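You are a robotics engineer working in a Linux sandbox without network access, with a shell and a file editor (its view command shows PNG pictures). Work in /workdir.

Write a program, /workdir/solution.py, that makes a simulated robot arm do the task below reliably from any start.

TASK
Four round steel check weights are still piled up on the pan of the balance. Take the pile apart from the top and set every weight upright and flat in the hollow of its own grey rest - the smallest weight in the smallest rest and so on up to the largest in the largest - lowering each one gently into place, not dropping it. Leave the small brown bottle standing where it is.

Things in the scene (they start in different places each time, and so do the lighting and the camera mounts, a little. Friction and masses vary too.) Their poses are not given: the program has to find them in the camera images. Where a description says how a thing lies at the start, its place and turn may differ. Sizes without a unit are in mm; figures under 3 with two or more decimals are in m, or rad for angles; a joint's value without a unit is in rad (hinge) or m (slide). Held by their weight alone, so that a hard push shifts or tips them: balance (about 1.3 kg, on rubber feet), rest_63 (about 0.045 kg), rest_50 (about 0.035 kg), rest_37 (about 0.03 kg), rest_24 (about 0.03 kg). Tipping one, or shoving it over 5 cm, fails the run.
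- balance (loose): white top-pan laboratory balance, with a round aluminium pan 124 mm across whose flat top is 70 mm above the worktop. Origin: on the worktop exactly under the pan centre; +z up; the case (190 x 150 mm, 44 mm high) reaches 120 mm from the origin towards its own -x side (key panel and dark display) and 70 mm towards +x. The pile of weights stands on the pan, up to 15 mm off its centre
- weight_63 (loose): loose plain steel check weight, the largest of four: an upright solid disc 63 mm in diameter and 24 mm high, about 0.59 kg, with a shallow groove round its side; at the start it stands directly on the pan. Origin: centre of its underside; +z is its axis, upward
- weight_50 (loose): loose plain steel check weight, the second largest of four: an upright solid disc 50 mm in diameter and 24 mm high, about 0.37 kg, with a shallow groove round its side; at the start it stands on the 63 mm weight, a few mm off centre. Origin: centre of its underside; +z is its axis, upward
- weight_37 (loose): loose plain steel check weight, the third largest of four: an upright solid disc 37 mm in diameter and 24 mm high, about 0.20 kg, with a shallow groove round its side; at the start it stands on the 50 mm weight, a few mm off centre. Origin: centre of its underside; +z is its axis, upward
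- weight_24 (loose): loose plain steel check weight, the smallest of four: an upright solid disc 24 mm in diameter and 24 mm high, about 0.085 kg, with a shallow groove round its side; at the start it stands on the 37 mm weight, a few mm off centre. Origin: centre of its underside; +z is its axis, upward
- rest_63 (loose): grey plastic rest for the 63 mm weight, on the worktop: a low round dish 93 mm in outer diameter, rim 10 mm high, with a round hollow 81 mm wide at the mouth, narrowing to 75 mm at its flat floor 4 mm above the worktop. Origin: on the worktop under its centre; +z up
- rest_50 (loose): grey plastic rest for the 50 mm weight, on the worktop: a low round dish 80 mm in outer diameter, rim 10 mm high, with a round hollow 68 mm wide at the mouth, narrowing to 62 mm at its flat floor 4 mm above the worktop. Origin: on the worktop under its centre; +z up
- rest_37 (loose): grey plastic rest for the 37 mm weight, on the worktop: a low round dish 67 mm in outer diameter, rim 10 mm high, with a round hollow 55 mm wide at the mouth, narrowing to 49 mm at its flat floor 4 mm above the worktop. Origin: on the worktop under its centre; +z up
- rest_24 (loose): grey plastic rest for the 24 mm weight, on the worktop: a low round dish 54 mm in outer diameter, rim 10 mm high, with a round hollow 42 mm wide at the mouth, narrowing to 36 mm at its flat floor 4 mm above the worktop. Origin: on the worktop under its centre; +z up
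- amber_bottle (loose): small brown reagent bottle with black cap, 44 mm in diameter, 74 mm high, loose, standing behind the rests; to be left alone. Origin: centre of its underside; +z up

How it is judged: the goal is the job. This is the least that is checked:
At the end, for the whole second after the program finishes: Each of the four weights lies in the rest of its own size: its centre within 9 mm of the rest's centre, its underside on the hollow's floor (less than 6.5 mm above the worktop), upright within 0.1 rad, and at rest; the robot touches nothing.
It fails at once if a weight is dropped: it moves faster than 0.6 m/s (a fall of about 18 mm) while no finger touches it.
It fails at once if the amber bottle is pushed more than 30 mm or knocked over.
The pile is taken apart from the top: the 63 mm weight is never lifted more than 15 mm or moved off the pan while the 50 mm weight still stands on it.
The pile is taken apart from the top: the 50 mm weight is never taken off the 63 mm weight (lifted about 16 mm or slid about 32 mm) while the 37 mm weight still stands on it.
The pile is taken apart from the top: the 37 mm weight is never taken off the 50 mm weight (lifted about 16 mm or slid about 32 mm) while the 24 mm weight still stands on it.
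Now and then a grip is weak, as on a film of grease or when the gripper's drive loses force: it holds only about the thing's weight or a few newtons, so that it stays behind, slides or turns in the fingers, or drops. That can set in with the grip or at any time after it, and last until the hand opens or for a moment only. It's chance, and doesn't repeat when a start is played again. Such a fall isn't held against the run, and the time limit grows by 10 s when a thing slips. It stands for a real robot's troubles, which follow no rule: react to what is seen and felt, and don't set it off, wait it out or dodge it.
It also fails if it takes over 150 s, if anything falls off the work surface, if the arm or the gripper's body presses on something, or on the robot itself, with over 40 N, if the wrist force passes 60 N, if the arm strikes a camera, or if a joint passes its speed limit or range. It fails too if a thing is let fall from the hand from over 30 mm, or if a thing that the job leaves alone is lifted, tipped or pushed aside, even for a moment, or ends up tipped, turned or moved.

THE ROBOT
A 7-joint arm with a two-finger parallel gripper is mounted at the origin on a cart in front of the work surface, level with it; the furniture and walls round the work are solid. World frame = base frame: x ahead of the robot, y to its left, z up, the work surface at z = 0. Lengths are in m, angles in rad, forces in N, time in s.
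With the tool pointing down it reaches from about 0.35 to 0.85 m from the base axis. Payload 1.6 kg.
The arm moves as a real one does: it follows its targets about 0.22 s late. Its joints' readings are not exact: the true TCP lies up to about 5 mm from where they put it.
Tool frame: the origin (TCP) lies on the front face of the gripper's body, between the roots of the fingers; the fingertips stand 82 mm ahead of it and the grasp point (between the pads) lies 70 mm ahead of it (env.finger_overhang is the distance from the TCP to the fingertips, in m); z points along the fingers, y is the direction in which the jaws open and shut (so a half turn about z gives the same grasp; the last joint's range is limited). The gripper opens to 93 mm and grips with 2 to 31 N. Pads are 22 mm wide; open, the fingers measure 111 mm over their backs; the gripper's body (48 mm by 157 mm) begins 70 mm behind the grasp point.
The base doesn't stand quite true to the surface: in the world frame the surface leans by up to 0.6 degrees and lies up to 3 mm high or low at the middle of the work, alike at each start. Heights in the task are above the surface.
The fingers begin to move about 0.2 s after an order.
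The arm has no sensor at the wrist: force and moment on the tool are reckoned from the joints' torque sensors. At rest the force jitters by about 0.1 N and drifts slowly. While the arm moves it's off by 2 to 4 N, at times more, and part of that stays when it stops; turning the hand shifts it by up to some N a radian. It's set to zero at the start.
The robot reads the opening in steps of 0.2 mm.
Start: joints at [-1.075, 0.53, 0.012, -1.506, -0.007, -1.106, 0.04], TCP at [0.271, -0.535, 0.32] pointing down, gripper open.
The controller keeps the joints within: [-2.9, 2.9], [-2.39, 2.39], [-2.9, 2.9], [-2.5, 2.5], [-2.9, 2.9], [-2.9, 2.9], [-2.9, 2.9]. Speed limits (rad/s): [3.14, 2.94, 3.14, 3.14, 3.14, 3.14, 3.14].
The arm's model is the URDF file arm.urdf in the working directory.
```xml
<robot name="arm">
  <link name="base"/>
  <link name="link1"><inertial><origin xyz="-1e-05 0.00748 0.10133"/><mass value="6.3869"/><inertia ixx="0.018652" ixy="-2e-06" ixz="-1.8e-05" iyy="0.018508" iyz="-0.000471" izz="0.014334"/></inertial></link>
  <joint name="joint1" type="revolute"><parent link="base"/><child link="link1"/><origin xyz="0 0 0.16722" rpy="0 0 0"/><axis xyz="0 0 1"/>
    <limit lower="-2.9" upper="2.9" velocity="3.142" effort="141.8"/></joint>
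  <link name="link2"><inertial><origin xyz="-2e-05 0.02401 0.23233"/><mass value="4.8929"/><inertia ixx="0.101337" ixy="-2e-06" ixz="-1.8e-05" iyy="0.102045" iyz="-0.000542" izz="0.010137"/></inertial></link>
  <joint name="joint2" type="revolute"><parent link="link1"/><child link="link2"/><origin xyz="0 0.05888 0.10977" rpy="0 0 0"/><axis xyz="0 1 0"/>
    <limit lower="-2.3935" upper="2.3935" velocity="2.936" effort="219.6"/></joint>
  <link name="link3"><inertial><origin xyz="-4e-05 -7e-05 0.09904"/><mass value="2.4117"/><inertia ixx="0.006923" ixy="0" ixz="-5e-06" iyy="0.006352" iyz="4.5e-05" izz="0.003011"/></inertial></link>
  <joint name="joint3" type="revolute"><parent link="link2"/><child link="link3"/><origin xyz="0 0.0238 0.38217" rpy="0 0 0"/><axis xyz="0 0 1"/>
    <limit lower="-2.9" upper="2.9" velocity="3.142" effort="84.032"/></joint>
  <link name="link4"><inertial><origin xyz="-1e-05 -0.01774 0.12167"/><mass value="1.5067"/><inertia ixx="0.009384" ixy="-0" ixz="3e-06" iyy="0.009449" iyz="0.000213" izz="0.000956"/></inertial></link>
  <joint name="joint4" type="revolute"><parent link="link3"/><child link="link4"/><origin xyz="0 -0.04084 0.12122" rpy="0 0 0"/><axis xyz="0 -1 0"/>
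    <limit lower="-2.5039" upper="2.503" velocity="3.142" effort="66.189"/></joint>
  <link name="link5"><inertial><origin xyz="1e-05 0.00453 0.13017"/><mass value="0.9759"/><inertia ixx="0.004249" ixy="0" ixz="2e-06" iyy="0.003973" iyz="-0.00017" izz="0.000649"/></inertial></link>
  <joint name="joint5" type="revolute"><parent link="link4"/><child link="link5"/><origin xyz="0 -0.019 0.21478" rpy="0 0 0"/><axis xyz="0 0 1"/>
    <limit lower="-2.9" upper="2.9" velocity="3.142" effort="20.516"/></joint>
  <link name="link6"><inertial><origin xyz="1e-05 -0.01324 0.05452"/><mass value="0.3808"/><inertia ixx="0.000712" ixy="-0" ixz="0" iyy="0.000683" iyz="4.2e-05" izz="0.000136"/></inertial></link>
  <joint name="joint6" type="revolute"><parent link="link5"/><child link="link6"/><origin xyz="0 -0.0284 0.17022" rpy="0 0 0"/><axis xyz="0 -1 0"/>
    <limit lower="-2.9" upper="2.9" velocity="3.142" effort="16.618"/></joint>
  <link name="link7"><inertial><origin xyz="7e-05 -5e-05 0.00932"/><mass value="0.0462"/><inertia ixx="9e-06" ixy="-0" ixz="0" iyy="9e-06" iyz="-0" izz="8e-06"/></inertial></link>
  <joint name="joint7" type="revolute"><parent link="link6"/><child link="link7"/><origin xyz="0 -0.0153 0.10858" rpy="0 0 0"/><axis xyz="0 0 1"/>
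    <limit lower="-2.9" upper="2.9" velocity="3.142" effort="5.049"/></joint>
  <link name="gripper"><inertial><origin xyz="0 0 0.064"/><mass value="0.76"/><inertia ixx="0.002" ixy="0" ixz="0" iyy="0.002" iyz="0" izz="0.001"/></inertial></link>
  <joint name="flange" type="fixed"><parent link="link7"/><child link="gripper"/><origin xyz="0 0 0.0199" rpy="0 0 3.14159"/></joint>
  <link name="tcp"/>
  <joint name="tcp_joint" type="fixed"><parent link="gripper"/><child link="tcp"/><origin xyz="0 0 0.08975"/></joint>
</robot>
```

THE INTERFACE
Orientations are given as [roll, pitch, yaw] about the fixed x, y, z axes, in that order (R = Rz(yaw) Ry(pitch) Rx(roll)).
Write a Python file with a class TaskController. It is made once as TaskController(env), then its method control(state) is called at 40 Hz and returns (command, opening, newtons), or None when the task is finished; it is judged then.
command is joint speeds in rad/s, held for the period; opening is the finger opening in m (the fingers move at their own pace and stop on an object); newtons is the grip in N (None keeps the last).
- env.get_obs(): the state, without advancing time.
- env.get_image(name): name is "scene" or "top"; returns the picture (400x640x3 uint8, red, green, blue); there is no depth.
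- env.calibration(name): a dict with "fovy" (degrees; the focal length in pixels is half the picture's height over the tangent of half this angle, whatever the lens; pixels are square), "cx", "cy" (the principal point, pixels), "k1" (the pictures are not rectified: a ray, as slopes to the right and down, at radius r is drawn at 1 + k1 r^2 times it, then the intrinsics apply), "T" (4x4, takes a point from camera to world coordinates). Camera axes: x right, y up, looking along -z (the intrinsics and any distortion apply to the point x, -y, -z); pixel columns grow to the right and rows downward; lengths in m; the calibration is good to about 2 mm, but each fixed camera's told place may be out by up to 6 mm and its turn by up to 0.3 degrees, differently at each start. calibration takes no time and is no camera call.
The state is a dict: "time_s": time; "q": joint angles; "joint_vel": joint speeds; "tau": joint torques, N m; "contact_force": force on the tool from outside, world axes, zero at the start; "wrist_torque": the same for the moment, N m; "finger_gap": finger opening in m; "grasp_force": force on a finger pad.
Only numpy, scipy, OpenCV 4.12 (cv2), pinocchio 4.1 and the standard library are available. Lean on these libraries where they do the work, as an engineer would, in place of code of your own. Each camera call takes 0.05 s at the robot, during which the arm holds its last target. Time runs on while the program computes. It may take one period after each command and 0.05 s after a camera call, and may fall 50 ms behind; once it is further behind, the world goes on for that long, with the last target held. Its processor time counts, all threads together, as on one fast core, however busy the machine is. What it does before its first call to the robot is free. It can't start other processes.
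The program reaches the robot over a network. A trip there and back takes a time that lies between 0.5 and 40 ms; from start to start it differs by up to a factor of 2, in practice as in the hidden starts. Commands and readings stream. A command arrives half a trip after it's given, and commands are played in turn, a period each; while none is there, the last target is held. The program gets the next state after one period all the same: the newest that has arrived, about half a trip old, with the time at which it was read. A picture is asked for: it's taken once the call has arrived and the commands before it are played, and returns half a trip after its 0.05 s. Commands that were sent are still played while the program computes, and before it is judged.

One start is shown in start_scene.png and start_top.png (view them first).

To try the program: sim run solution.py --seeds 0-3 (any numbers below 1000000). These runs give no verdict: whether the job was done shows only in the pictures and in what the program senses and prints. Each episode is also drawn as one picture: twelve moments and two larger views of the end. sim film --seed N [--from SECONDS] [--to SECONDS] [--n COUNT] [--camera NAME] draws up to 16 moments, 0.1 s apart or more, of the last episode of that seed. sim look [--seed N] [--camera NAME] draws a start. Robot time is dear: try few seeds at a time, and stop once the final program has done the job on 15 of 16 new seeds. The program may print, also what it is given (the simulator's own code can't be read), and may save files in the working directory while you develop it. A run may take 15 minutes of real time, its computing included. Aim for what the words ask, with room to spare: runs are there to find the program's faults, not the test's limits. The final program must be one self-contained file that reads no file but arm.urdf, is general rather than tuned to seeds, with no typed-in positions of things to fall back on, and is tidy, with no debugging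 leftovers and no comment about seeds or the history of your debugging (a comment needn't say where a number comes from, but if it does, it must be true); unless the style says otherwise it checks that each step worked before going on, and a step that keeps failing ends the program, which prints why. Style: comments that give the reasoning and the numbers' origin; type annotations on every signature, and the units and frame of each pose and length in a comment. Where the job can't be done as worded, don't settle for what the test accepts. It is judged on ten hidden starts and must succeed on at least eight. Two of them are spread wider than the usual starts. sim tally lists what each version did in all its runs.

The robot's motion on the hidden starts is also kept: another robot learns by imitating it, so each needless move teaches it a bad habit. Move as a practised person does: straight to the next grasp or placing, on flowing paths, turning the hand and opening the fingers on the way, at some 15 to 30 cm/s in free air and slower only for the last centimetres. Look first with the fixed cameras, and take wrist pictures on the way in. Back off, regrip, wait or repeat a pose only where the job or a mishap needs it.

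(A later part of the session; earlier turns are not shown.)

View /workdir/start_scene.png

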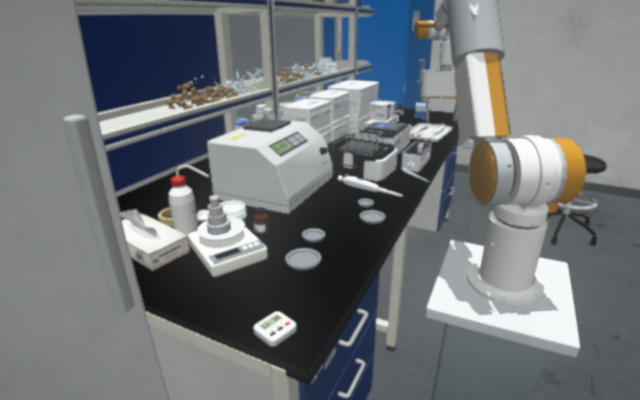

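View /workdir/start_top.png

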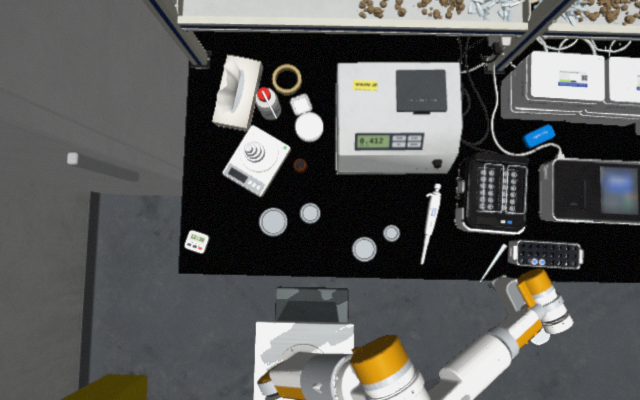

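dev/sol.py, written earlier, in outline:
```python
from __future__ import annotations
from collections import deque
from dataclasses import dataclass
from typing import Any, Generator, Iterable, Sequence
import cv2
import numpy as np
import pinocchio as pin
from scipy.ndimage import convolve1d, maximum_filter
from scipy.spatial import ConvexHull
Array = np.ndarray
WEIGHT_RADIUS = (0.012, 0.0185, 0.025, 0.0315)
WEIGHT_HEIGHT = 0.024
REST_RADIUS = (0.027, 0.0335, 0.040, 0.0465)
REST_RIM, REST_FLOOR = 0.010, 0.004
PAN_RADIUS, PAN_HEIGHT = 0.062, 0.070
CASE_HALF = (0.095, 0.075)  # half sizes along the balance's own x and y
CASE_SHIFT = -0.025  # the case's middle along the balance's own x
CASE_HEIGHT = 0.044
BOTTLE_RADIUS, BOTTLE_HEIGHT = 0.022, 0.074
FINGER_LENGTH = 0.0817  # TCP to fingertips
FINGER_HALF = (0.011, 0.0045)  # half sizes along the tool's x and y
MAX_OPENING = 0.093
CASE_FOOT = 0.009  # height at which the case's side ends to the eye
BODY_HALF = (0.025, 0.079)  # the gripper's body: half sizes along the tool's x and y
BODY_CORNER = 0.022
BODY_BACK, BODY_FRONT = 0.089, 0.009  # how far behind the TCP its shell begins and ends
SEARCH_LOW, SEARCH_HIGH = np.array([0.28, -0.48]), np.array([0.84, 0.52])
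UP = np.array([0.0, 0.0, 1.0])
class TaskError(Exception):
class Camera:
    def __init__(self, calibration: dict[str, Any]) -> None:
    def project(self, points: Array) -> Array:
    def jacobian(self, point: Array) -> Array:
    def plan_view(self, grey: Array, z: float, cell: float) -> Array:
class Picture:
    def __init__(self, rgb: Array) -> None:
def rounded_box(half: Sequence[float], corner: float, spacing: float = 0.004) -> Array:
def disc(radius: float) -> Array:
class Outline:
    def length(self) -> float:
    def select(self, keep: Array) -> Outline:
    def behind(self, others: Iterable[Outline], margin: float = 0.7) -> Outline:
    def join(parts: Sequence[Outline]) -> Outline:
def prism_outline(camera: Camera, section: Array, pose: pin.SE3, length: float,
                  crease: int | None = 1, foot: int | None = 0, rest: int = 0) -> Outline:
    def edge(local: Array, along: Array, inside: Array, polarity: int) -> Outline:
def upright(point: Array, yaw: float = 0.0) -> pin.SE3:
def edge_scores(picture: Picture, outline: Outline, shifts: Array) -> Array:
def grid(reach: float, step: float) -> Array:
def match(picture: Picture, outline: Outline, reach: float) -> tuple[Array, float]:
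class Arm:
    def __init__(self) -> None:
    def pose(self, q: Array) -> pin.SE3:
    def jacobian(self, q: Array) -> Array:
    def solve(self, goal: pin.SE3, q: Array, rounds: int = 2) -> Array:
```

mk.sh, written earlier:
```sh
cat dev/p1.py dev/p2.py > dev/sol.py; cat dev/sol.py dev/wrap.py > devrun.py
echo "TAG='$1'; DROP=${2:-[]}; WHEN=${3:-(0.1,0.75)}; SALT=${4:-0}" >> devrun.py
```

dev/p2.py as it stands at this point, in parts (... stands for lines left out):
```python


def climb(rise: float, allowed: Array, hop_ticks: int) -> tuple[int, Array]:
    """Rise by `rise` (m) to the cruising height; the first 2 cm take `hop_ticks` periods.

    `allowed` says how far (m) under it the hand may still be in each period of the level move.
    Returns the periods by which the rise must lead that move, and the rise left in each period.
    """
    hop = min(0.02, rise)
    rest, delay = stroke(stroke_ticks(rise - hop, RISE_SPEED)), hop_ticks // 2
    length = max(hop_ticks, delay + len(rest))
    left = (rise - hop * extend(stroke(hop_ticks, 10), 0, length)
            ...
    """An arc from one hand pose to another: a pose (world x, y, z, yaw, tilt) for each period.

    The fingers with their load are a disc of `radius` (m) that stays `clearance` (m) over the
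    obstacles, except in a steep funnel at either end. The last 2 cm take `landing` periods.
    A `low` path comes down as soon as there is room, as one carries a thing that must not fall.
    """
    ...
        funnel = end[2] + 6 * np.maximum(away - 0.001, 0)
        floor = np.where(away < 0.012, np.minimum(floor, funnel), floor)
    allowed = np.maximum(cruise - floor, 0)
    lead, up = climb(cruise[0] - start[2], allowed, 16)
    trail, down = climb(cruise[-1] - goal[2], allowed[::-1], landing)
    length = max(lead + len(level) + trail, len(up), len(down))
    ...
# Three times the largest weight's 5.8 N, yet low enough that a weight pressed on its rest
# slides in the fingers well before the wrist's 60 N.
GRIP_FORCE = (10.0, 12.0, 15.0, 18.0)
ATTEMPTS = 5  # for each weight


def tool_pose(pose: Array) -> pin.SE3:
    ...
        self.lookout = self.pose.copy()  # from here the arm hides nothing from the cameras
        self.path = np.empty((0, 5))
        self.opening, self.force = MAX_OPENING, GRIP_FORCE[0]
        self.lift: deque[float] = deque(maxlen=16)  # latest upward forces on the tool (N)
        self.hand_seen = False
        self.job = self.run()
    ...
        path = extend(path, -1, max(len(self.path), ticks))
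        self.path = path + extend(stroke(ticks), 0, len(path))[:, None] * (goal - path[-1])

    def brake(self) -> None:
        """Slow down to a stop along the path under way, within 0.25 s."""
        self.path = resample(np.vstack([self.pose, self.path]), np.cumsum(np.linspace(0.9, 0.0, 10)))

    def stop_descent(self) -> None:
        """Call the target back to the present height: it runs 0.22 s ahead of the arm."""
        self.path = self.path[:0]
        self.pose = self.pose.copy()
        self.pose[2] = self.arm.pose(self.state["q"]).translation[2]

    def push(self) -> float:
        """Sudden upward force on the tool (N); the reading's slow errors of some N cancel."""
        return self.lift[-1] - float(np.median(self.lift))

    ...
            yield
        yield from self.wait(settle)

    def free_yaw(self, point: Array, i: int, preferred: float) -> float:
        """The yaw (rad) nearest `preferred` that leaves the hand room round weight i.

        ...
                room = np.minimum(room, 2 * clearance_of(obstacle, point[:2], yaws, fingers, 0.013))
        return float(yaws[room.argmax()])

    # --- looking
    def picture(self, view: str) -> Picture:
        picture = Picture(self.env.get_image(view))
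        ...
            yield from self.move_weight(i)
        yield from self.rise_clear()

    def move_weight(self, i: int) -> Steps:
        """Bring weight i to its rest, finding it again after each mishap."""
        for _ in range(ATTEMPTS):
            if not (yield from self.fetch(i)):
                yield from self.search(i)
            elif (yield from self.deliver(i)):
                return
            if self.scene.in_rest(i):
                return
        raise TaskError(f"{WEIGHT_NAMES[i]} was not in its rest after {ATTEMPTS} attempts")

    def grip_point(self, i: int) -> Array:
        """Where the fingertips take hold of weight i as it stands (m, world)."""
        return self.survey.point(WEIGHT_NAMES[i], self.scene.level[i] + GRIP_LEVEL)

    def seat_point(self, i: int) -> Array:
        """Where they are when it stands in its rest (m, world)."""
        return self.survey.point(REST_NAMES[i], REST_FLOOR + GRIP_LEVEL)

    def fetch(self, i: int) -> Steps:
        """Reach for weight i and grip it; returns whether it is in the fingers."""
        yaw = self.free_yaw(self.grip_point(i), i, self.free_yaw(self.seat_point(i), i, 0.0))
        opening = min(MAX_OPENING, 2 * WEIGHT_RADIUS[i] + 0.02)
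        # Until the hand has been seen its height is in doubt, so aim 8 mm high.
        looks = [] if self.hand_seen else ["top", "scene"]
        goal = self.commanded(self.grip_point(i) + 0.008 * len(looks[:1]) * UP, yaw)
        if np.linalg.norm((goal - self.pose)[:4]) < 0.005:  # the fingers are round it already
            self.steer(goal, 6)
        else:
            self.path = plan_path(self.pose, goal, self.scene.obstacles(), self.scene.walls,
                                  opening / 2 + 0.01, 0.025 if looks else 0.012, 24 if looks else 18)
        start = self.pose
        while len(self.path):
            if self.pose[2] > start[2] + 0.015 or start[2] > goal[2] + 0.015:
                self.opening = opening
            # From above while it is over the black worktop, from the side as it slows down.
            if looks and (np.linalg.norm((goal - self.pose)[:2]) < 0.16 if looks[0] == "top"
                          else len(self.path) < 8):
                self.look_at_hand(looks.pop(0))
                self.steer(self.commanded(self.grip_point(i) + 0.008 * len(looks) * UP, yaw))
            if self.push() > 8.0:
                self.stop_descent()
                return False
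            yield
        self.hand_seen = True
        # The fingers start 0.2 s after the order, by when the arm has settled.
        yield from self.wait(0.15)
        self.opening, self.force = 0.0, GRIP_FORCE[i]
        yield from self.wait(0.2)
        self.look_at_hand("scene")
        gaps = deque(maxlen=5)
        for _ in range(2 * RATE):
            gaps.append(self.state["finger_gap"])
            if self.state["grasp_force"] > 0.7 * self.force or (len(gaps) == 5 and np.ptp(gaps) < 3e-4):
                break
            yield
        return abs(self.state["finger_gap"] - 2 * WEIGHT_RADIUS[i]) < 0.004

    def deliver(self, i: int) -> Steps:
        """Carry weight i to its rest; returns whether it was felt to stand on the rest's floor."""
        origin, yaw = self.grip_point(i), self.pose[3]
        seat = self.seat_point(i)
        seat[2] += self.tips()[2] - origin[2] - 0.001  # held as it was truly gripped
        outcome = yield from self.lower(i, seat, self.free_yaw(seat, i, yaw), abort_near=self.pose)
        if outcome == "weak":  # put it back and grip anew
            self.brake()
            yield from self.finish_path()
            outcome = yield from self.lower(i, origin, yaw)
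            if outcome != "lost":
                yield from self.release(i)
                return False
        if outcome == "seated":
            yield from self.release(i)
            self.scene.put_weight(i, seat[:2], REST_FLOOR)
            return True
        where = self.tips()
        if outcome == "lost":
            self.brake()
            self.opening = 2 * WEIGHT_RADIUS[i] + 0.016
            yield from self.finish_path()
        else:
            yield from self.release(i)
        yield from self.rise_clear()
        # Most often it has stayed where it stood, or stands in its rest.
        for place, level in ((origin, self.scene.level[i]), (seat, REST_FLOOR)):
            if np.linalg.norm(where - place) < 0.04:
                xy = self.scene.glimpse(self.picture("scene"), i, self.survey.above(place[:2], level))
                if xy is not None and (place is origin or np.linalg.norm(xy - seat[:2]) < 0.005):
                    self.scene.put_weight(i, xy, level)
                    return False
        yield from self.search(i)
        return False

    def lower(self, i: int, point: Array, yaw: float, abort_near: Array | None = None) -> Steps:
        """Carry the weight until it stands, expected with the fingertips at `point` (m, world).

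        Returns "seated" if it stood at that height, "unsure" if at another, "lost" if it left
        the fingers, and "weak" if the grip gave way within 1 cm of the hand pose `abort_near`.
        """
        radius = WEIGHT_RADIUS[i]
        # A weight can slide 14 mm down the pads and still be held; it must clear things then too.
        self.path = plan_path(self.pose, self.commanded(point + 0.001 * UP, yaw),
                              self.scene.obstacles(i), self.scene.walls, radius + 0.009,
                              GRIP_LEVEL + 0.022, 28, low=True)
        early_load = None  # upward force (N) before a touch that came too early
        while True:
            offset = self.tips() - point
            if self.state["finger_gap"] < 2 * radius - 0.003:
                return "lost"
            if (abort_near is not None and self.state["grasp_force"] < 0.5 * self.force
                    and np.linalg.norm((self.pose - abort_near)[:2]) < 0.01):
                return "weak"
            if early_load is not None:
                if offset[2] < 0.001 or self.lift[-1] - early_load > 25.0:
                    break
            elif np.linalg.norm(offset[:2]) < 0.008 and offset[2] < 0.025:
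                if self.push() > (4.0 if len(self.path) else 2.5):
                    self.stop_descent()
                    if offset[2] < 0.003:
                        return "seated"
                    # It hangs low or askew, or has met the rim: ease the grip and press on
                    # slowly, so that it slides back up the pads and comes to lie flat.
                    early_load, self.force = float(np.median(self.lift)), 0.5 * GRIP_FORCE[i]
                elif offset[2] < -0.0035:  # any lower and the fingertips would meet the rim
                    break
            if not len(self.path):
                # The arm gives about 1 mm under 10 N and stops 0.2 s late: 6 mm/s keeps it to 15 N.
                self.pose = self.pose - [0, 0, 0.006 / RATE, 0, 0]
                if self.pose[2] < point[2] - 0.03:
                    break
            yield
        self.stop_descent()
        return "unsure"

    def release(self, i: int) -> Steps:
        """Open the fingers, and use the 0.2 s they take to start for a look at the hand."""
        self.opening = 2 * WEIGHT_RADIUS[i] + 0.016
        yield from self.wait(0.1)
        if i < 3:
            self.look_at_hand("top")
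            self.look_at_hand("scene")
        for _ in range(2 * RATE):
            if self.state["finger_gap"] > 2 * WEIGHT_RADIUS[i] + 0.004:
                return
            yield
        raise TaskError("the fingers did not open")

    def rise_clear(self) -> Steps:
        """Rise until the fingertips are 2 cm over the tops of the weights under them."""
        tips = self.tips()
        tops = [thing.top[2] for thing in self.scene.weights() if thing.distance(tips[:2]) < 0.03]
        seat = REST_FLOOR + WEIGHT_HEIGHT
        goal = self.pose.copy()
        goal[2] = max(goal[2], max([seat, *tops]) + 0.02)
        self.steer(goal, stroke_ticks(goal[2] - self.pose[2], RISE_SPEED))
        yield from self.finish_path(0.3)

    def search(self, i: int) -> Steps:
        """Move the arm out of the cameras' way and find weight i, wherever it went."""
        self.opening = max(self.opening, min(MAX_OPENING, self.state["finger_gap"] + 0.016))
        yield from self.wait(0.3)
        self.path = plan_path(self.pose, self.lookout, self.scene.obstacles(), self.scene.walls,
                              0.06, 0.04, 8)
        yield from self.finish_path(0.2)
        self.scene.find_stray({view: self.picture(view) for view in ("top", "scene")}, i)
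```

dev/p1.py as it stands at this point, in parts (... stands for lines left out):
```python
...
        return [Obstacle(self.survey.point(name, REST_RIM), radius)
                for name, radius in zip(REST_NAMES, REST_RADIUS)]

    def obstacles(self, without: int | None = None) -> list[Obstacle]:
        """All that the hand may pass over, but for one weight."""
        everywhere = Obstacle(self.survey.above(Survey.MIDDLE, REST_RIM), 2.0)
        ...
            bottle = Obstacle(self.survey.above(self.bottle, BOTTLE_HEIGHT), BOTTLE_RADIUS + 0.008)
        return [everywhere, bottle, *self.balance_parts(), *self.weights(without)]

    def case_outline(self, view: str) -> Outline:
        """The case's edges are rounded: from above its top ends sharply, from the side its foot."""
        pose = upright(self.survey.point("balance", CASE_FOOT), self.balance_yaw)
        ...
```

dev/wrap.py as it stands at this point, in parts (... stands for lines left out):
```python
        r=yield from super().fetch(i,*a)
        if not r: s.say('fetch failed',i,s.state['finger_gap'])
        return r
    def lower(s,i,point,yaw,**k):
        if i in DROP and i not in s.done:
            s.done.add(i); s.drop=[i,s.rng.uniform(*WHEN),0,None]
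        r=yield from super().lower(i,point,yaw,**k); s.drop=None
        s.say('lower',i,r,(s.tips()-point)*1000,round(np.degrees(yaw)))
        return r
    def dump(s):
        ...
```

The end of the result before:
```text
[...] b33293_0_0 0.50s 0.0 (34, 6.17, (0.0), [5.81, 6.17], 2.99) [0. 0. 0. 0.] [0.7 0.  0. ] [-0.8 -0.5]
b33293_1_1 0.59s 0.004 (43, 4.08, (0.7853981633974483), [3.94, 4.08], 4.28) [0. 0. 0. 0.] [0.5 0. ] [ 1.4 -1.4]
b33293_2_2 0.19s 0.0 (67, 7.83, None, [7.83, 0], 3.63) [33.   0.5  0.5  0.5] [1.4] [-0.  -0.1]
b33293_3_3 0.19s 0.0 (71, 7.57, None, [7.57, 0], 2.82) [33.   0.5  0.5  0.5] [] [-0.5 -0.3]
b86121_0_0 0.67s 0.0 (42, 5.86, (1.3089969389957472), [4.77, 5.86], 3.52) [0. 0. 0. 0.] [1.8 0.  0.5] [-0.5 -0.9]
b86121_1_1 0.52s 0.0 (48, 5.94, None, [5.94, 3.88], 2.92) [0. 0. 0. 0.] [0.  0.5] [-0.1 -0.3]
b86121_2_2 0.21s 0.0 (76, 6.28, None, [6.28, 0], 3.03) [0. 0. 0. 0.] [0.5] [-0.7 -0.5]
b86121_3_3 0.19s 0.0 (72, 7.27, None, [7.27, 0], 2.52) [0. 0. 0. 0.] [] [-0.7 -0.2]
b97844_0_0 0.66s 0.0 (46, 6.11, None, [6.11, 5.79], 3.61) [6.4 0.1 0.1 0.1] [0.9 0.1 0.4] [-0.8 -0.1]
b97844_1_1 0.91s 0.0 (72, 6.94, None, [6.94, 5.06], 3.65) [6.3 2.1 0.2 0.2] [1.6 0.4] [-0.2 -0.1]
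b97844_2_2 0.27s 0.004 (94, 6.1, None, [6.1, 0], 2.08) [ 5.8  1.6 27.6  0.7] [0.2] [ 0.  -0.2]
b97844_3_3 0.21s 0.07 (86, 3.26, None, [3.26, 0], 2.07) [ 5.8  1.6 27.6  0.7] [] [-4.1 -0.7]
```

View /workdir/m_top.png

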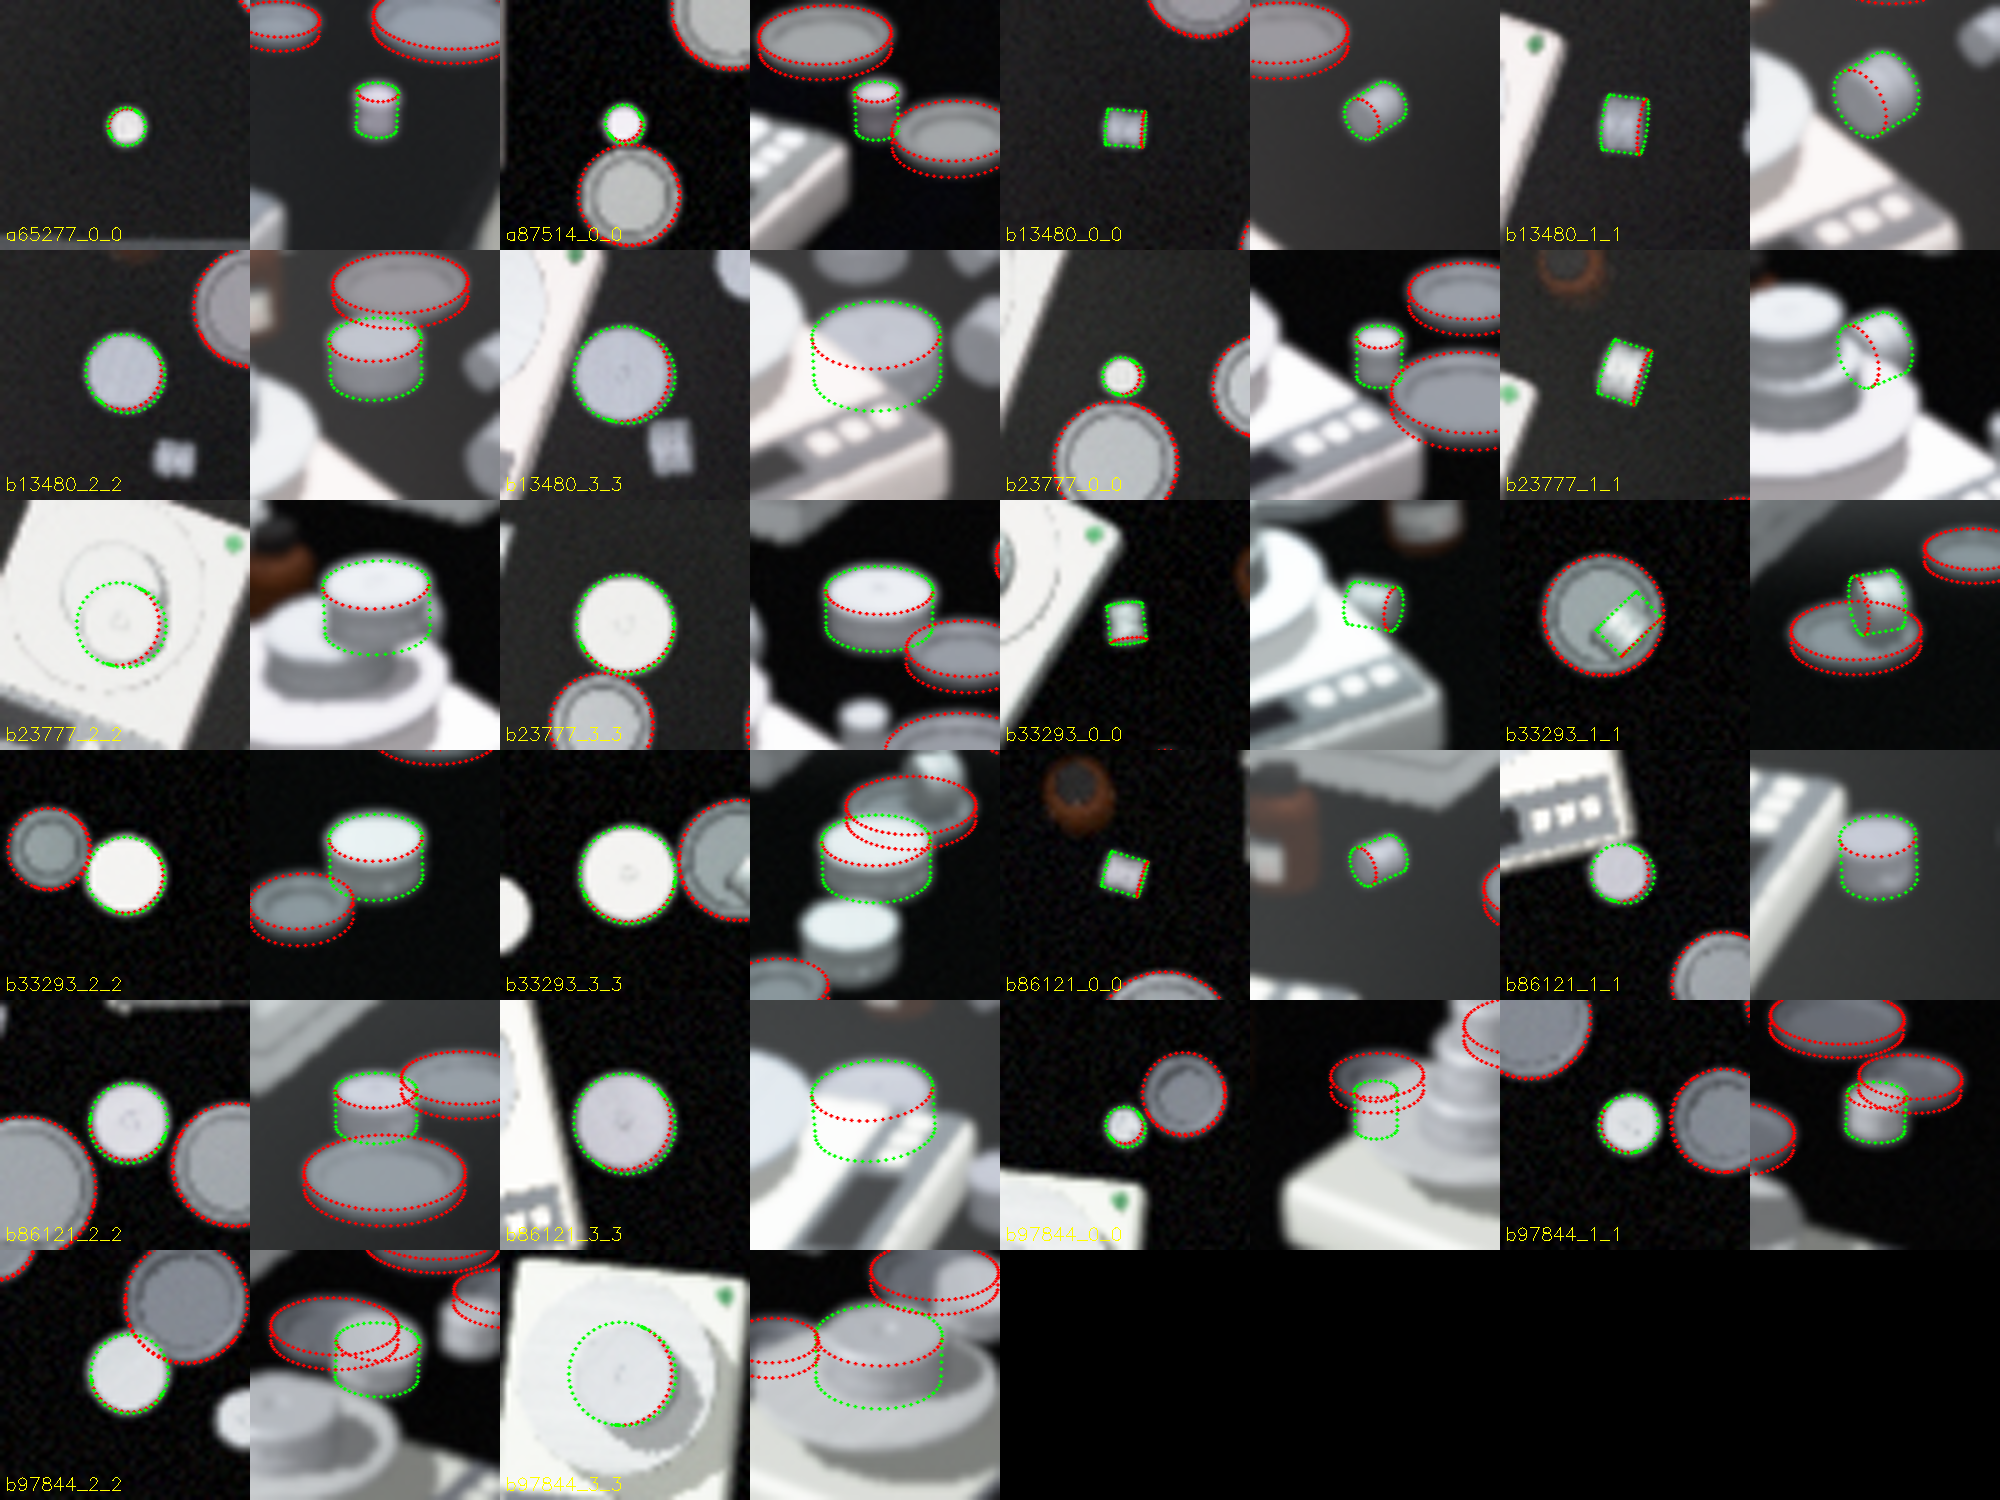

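```bash
cd /workdir; python3 - <<'E'
s=open('dev/p2.py').read()
s=s.replace("the first 2 cm take `hop_ticks` periods","the first 25 mm take `hop_ticks` periods").replace("hop = min(0.02, rise)","hop = min(0.025, rise)")
s=s.replace("RISE_SPEED)), hop_ticks // 2","RISE_SPEED)), max(0, hop_ticks - 12)").replace("The last 2 cm take","The last 25 mm take")
s=s.replace("allowed, 16)","allowed, 18)")
s=s.replace('''ATTEMPTS = 5  # for each weight
''','''ATTEMPTS = 6  # grips for each weight
# A lying weight tilted by more than 45 degrees falls on its end; at 62 the gripper's body is
# still 30 mm over the worktop.
STAND_TILT = np.radians(62)
SIDE_GRIP = 0.005  # fingertips under the middle of a lying weight (m)
''')
s=s.replace('''        self.lift: deque''','''        self.width = 0.0  # of the weight between the fingers (m)
        self.lift: deque''')
a=s.index('    def brake'); b=s.index('    def stop_descent')
s=s[:a]+'''    def brake(self) -> None:
        """Slow down to a stop along the path under way, within 0.25 s."""
        self.path = resample(np.vstack([self.pose, self.path]), np.cumsum(np.linspace(0.9, 0.0, 10)))

    def recoil(self) -> None:
        """Brake, and turn a descent round at once: shut fingers must not land on a lost weight."""
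        self.brake()
        z = self.arm.pose(self.state["q"]).translation[2]
        if self.pose[2] < z - 0.001:
            self.path[:, 2] = self.pose[2] + extend(stroke(3), 0, len(self.path)) * (z + 0.015 - self.pose[2])

'''+s[b:]
a=s.index('    def free_yaw'); b=s.index('    # --- looking')
s=s[:a]+'''    def room(self, point: Array, i: int, yaws: Array, width: float) -> Array:
        """Room (m; 22 mm is enough) round the hand at each yaw (rad), as it takes weight i by a
        `width` (m) with the fingertips at `point` (m, world)."""
        fingers = np.array([-1, 1]) * (width / 2 + 0.008)
        room = np.full(len(yaws), 0.022)
        for obstacle in self.scene.obstacles(i) + self.scene.walls:
            if obstacle.top[2] > point[2] + FINGER_LENGTH - 0.015:
                room = np.minimum(room, body_clearance(obstacle, point[:2], yaws))
        for obstacle in self.scene.things(i) + self.scene.rests() + self.scene.walls:
            if obstacle.top[2] > point[2] - 0.002:  # the fingers need only half as much
                room = np.minimum(room, 2 * clearance_of(obstacle, point[:2], yaws, fingers, 0.012))
        return room

    def free_yaw(self, point: Array, i: int, preferred: float) -> float:
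        """The yaw (rad) nearest `preferred` that leaves room, fingertips at `point` (m, world)."""
        yaws = np.array(sorted(np.radians(np.arange(-90, 91, 5)), key=lambda yaw: abs(yaw - preferred)))
        return float(yaws[self.room(point, i, yaws, 2 * WEIGHT_RADIUS[i]).argmax()])

'''+s[b:]
s=s[:s.index('    def move_weight')]+'''    def move_weight(self, i: int) -> Steps:
        """Bring weight i to its rest, finding it again after each mishap."""
        for _ in range(ATTEMPTS):
            if self.scene.axis[i] is None:
                point = self.survey.point(WEIGHT_NAMES[i], self.scene.level[i] + GRIP_LEVEL)
                seat = self.survey.point(REST_NAMES[i], REST_FLOOR + GRIP_LEVEL)
                yaw = self.free_yaw(point, i, self.free_yaw(seat, i, 0.0))
                if (yield from self.fetch(i, GRIP_LEVEL, yaw, 2 * WEIGHT_RADIUS[i])):
                    yield from self.deliver(i)
                else:
                    yield from self.search(i)
            else:
                yield from self.stand_up(i)
                yield from self.search(i)
            if self.scene.in_rest(i):
                return
        raise TaskError(f"{WEIGHT_NAMES[i]} was not in its rest after {ATTEMPTS} attempts")

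    def fetch(self, i: int, depth: float, yaw: float, width: float) -> Steps:
        """Grip weight i by a `width` (m) at a world yaw (rad), the fingertips `depth` (m) over
        what it stands on. Returns whether it is in the fingers."""
        # Until the cameras have seen the hand its height is in doubt, so aim 8 mm high.
        looks = [] if self.hand_seen else ["top", "scene"]

        def goal() -> Array:
            height = self.scene.level[i] + depth + (0.008 if looks else 0.0)
            return self.commanded(self.survey.point(WEIGHT_NAMES[i], height), yaw)

        start, end, opening = self.pose, goal(), width + 0.02
        if np.linalg.norm((end - start)[:4]) < 0.008:  # the fingers are round it already
            self.steer(end, 6)
        else:
            self.path = plan_path(start, end, self.scene.obstacles(), self.scene.walls,
                                  opening / 2 + 0.01, 0.025 if looks else 0.012, 26 if looks else 20)
        while len(self.path):
            if np.linalg.norm((self.pose - start)[:3]) > 0.015:  # clear of the last weight
                self.opening = opening
            # From above while it is over the black worktop, from the side as it slows down.
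            if looks and (np.linalg.norm((end - self.pose)[:2]) < 0.16 if looks[0] == "top"
                          else len(self.path) < 8):
                self.look_at_hand(looks.pop(0))
                self.steer(goal())
            if self.push() > 8.0:  # a finger has landed on something
                self.recoil()
                yield from self.finish_path()
                return False
            yield
        self.hand_seen = True
        yield from self.wait(0.15)  # with the fingers' own 0.2 s, this lets the arm arrive
        self.opening, self.force, self.width = 0.0, GRIP_FORCE[i], width
        yield from self.wait(0.2)
        self.look_at_hand("scene")
        gaps: deque[float] = deque(maxlen=8)
        for _ in range(2 * RATE):
            gaps.append(self.state["finger_gap"])
            if self.state["grasp_force"] > 0.7 * self.force or (len(gaps) == 8 and np.ptp(gaps) < 3e-4):
                break
            yield
        return abs(self.state["finger_gap"] - width) < 0.004

    def deliver(self, i: int) -> Steps:
        """Carry weight i to its rest, and leave the scene knowing where it ended up."""
        level, grip, yaw = self.scene.level[i], self.tips(), self.pose[3]
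        depth = grip[2] - self.survey.point(WEIGHT_NAMES[i], level)[2]
        seat = self.survey.point(REST_NAMES[i], REST_FLOOR + depth - 0.001)
        self.plan_carry(i, seat, self.free_yaw(seat, i, yaw))
        outcome = yield from self.lower(i, seat, may_abort=True)
        if outcome == "seated":  # the rim would have stopped it 6 mm higher
            yield from self.release(look=i < 3)
            self.scene.put_weight(i, seat[:2], REST_FLOOR)
            return
        if outcome == "weak":  # put it back, to grip it anew
            self.brake()
            self.steer(self.commanded(grip, yaw), 24)
            outcome = yield from self.lower(i, grip)
            if outcome != "lost":
                yield from self.release()
                return
        tips = self.tips()
        yield from self.release()
        yield from self.rise_clear()
        # Most often it has stayed where it stood, or stands in its rest.
        for place, height in ((grip, level), (seat, REST_FLOOR)):
            if np.linalg.norm(tips - place) < 0.04:
                xy = self.scene.glimpse(self.picture("scene"), i, self.survey.above(place[:2], height))
                if xy is not None:
                    self.scene.put_weight(i, xy, height)
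                    if place is grip or self.scene.in_rest(i):
                        return
        yield from self.search(i)

    def plan_carry(self, i: int, point: Array, yaw: float) -> None:
        """Set out with weight i for a fingertip `point` (m, world) and a world yaw (rad)."""
        # A weight can slide 14 mm down the pads and still be held; it must clear things then too.
        self.path = plan_path(self.pose, self.commanded(point + 0.001 * UP, yaw),
                              self.scene.obstacles(i), self.scene.walls, WEIGHT_RADIUS[i] + 0.009,
                              GRIP_LEVEL + 0.022, 34, low=True)

    def holding(self) -> bool:
        """The fingers are told to shut, so they do if the weight has left them."""
        return self.state["finger_gap"] > self.width - 0.003

    def lower(self, i: int, point: Array, may_abort: bool = False) -> Steps:
        """Follow the path and go on down until weight i stands, as it should with the
        fingertips at `point` (m, world).

        Returns "seated" if it stood at that height, "unsure" if at another, "lost" if it left
        the fingers, and, if `may_abort`, "weak" if the grip gave way before the hand had left.
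        """
        start = self.pose
        free_lift = None  # upward force (N) before a touch that came too early
        while True:
            offset = self.tips() - point
            if not self.holding():
                self.recoil()
                return "lost"
            if (may_abort and self.state["grasp_force"] < 0.5 * self.force
                    and np.linalg.norm((self.pose - start)[:2]) < 0.005):
                return "weak"
            if free_lift is not None:
                if offset[2] < 0.001 or self.lift[-1] - free_lift > 25.0:
                    break
            elif np.linalg.norm(offset[:2]) < 0.008 and offset[2] < 0.025:
                if self.push() > (4.0 if len(self.path) else 2.5):
                    self.stop_descent()
                    if offset[2] < 0.003:
                        return "seated"
                    # It hangs low or askew, or has met the rim: ease the grip and press on
                    # slowly, so that it slides back up the pads and comes to lie flat.
                    free_lift, self.force = float(np.median(self.lift)), 0.5 * GRIP_FORCE[i]
                elif offset[2] < -0.0035 and not len(self.path):  # the fingertips near the rim
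                    break
            if not len(self.path):
                # The arm gives about 1 mm under 10 N and stops 0.2 s late, so creep at 6 mm/s.
                self.pose = self.pose - [0, 0, 0.006 / RATE, 0, 0]
                if self.pose[2] < point[2] - 0.02:
                    break
            yield
        self.stop_descent()
        return "unsure"

    def release(self, look: bool = False) -> Steps:
        """Open the fingers; the 0.2 s they take to start can serve for a look at the hand."""
        self.opening = self.width + 0.016
        yield from self.wait(0.1)
        if look:
            self.look_at_hand("top")
            self.look_at_hand("scene")
        for _ in range(2 * RATE):
            if self.state["finger_gap"] > self.width + 0.004:
                return
            yield
        raise TaskError("the fingers did not open")

    def rise_clear(self) -> Steps:
        """Rise until the fingertips are 2 cm over the weights, in their rests or nearby."""
        yield from self.finish_path()
        tops = [thing.top[2] for thing in self.scene.weights() if thing.distance(self.pose[:2]) < 0.03]
        goal = self.pose.copy()
        goal[2] = max(goal[2], max([REST_FLOOR + WEIGHT_HEIGHT, *tops]) + 0.02)
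        self.steer(goal, stroke_ticks(goal[2] - self.pose[2], RISE_SPEED))
        yield from self.finish_path(0.3)

    def search(self, i: int) -> Steps:
        """Move the arm out of the cameras' way and find weight i, wherever it went."""
        if self.opening == 0.0:
            self.width = min(self.state["finger_gap"], MAX_OPENING - 0.016)
            yield from self.release()
        self.path = plan_path(self.pose, self.lookout, self.scene.obstacles(), self.scene.walls,
                              0.05, 0.03, 8)
        yield from self.finish_path(0.2)
        self.scene.find_stray({view: self.picture(view) for view in ("top", "scene")}, i)

    def free_spot(self, i: int) -> Array:
        """World x, y (m) on the worktop with room for weight i and a hand leaning towards -y."""
        # Near the robot, where the leaning wrist is within reach and over the open worktop.
        spots = np.array([0.43, -0.02]) + grid(0.1, 0.01).reshape(-1, 2) * [0.6, 1.0]
        room = np.full(len(spots), 0.03)
        for rest in self.scene.rests():
            room = np.minimum(room, rest.distance(spots) - WEIGHT_RADIUS[i] - 0.017)
        for thing in self.scene.things(i) + self.scene.walls:
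            room = np.minimum(room, thing.distance(spots) - WEIGHT_RADIUS[i] - 0.017)
            reach = 0.12 if thing.top[2] < CASE_HEIGHT - 0.006 else 0.3  # the hand rises as it leans
            for lean in np.arange(0.0 if thing.top[2] > PAN_HEIGHT + 0.01 else 0.08, reach, 0.02):
                room = np.minimum(room, body_clearance(thing, spots - [0, lean], np.array(np.pi / 2)))
        if room.max() < 0.0:
            raise TaskError(f"there is no room to stand {WEIGHT_NAMES[i]} up")
        near = np.linalg.norm(spots - self.pose[:2], axis=1)
        return spots[(room - 0.01 * near).argmax()]

    def stand_up(self, i: int) -> Steps:
        """Take a weight that lies on its side, tilt it on a free spot and let it down on its end.

        If the fingers can't get at its sides, it is taken by its ends and only moved there."""
        radius, axis = WEIGHT_RADIUS[i], self.scene.axis[i]
        depth = radius - SIDE_GRIP
        point = self.survey.point(WEIGHT_NAMES[i], self.scene.level[i] + depth)
        yaws = (np.array([axis, axis + np.pi / 2]) + np.pi / 2) % np.pi - np.pi / 2
        by_sides = self.room(point, i, yaws[:1], 2 * radius)[0]
        by_ends = self.room(point, i, yaws[1:], WEIGHT_HEIGHT)[0]
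        tilting = by_sides >= min(0.002, by_ends)
        if not (yield from self.fetch(i, depth, *((yaws[0], 2 * radius) if tilting
                                                  else (yaws[1], WEIGHT_HEIGHT)))):
            return
        spot = self.free_spot(i)
        if not tilting:
            point = self.survey.above(spot, depth)
            self.plan_carry(i, point, self.free_yaw(point, i, self.pose[3]))
            yield from self.lower(i, point)
            yield from self.release()
            self.scene.put_weight(i, spot, 0.0, axis)
            return
        # It most likely toppled forwards, so the end away from the balance goes on top. At a yaw
        # of +90 degrees and a negative tilt, the tool's +x end rises.
        away = (point - self.survey.point("balance"))[:2]
        side = 1.0 if away @ [np.cos(yaws[0]), np.sin(yaws[0])] > 0 else -1.0
        # The lowest point of the tilted weight's rim, from the fingertips.
        drop = (WEIGHT_HEIGHT / 2 * np.sin(STAND_TILT) + (radius - SIDE_GRIP) * np.cos(STAND_TILT))
        point = self.survey.above(spot, drop)
        over = self.commanded(point + 0.04 * UP, side * np.pi / 2)
        tilted = self.commanded(point + 0.02 * UP, side * np.pi / 2, -side * STAND_TILT)
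        self.path = plan_path(self.pose, over, self.scene.obstacles(i), self.scene.walls,
                              radius + 0.009, depth + 0.022, 8, low=True)
        self.path = np.vstack([self.path, over + stroke(60)[:, None] * (tilted - over),
                               tilted - stroke(30)[:, None] * [0, 0, 0.018, 0, 0]])
        yield from self.lower(i, point)
        yield from self.release()
        self.scene.put_weight(i, spot, 0.0)
        yield from self.finish_path()
        self.steer(self.pose + [0, 0, 0.05, 0, 0], 30)
        yield from self.finish_path()
        self.steer(self.pose * [1, 1, 1, 1, 0], 56)
        yield from self.finish_path()
'''
open('dev/p2.py','w').write(s)
s=open('dev/p1.py').read()
a=s.index('    def obstacles'); b=s.index('    def case_outline')
s=s[:a]+'''    def things(self, without: int | None = None) -> list[Obstacle]:
        """The balance, the bottle and the weights, but for one weight."""
        things = self.balance_parts() + self.weights(without)
        if self.bottle is not None:  # found to within some 8 mm
            things.append(Obstacle(self.survey.above(self.bottle, BOTTLE_HEIGHT), BOTTLE_RADIUS + 0.008))
        return things

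    def obstacles(self, without: int | None = None) -> list[Obstacle]:
        """All that the hand passes over: the rests, or an unseen bottle, count as everywhere."""
        height = BOTTLE_HEIGHT if self.bottle is None else REST_RIM
        return [Obstacle(self.survey.above(Survey.MIDDLE, height), 2.0), *self.things(without)]

'''+s[b:]
open('dev/p1.py','w').write(s)
s=open('dev/wrap.py').read()
s=s.replace("def lower(s,i,point,yaw,**k)","def lower(s,i,point,**k)").replace("lower(i,point,yaw,**k)","lower(i,point,**k)").replace("round(np.degrees(yaw))","np.degrees(s.pose[3:])")
open('dev/wrap.py','w').write(s)
E
sh mk.sh c; cat > dev/t11.py <<'E'
import sys; sys.path.insert(0,'dev')
from sol import *
np.set_printoptions(precision=2,suppress=True,linewidth=200)
A=Arm()
for side in(-1,1):
  for x in(.37,.49):
    for y in(-.12,.08):
        q=np.array([-1.075, 0.53, 0.012, -1.506, -0.007, -1.106, 0.04]); a=np.r_[A.pose(q).translation,-1.1,0]
        b=np.r_[x,y,.06,side*np.pi/2,0]; c=np.r_[x,y,.02,side*np.pi/2,-side*STAND_TILT]; Q=[]
        for p in np.vstack([a+stroke(120)[:,None]*(b-a),b+stroke(60)[:,None]*(c-b)]): q=A.solve(tool_pose(p),q); Q.append(q)
        Q=np.array(Q); A.pose(q); J=A.data.oMi[6]
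        print(side,x,y,q,abs(Q).max(0),abs(np.diff(Q[120:],axis=0)).max()*40,J.translation,J.act(np.array([0,.11,0])))
E
python3 dev/t11.py;  OMP_NUM_THREADS=1 python3 dev/t7.py 2>&1| tail -3
```

```text
-1 0.37 -0.12 [-0.94  1.01  0.23 -1.82  0.56 -1.22  0.38] [1.08 1.01 0.29 2.23 0.56 1.22 1.23] 1.35641603285378 [ 0.38 -0.38  0.17] [ 0.49 -0.36  0.2 ]
-1 0.37 0.08 [-0.8   0.99  0.45 -2.16  0.84 -0.8   0.32] [1.08 0.99 0.62 2.34 0.84 1.11 1.77] 1.9315358459903986 [ 0.38 -0.18  0.17] [ 0.49 -0.17  0.2 ]
-1 0.49 -0.12 [-0.8   1.07  0.24 -1.55  0.63 -1.33  0.55] [1.08 1.07 0.3  1.95 0.63 1.33 1.32] 1.0587183600667083 [ 0.5  -0.38  0.17] [ 0.6  -0.35  0.22]
-1 0.49 0.08 [-0.61  1.01  0.37 -1.85  0.85 -0.99  0.5 ] [1.08 1.01 0.46 2.08 0.85 1.11 1.74] 1.3676300162154753 [ 0.5  -0.18  0.17] [ 0.6  -0.16  0.21]
1 0.37 -0.12 [-1.02  1.01  0.34 -1.84  0.5  -1.18 -2.68] [1.08 1.01 0.5  2.31 0.5  1.18 2.68] 1.4266857739543326 [ 0.38 -0.38  0.17] [ 0.48 -0.36  0.21]
1 0.37 0.08 [-1.01  1.05  0.78 -2.23  0.57 -0.61 -2.51] [1.08 1.06 0.91 2.41 0.57 1.11 2.51] 1.8591634166649462 [ 0.38 -0.18  0.17] [ 0.47 -0.15  0.23]
1 0.49 -0.12 [-0.85  1.07  0.33 -1.57  0.57 -1.3  -2.54] [1.08 1.07 0.44 2.02 0.57 1.3  2.54] 1.1987678602679264 [ 0.5  -0.38  0.17] [ 0.59 -0.35  0.22]
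1 0.49 0.08 [-0.72  1.02  0.53 -1.88  0.74 -0.89 -2.54] [1.08 1.03 0.66 2.14 0.74 1.11 2.54] 1.4230540224394428 [ 0.5  -0.18  0.17] [ 0.59 -0.15  0.22]
    y=T.free_yaw(T.seat_point(i),i,0); y0=T.free_yaw(T.grip_point(i),i,y)
                 ^^^^^^^^^^^^
AttributeError: 'TaskController' object has no attribute 'seat_point'
```

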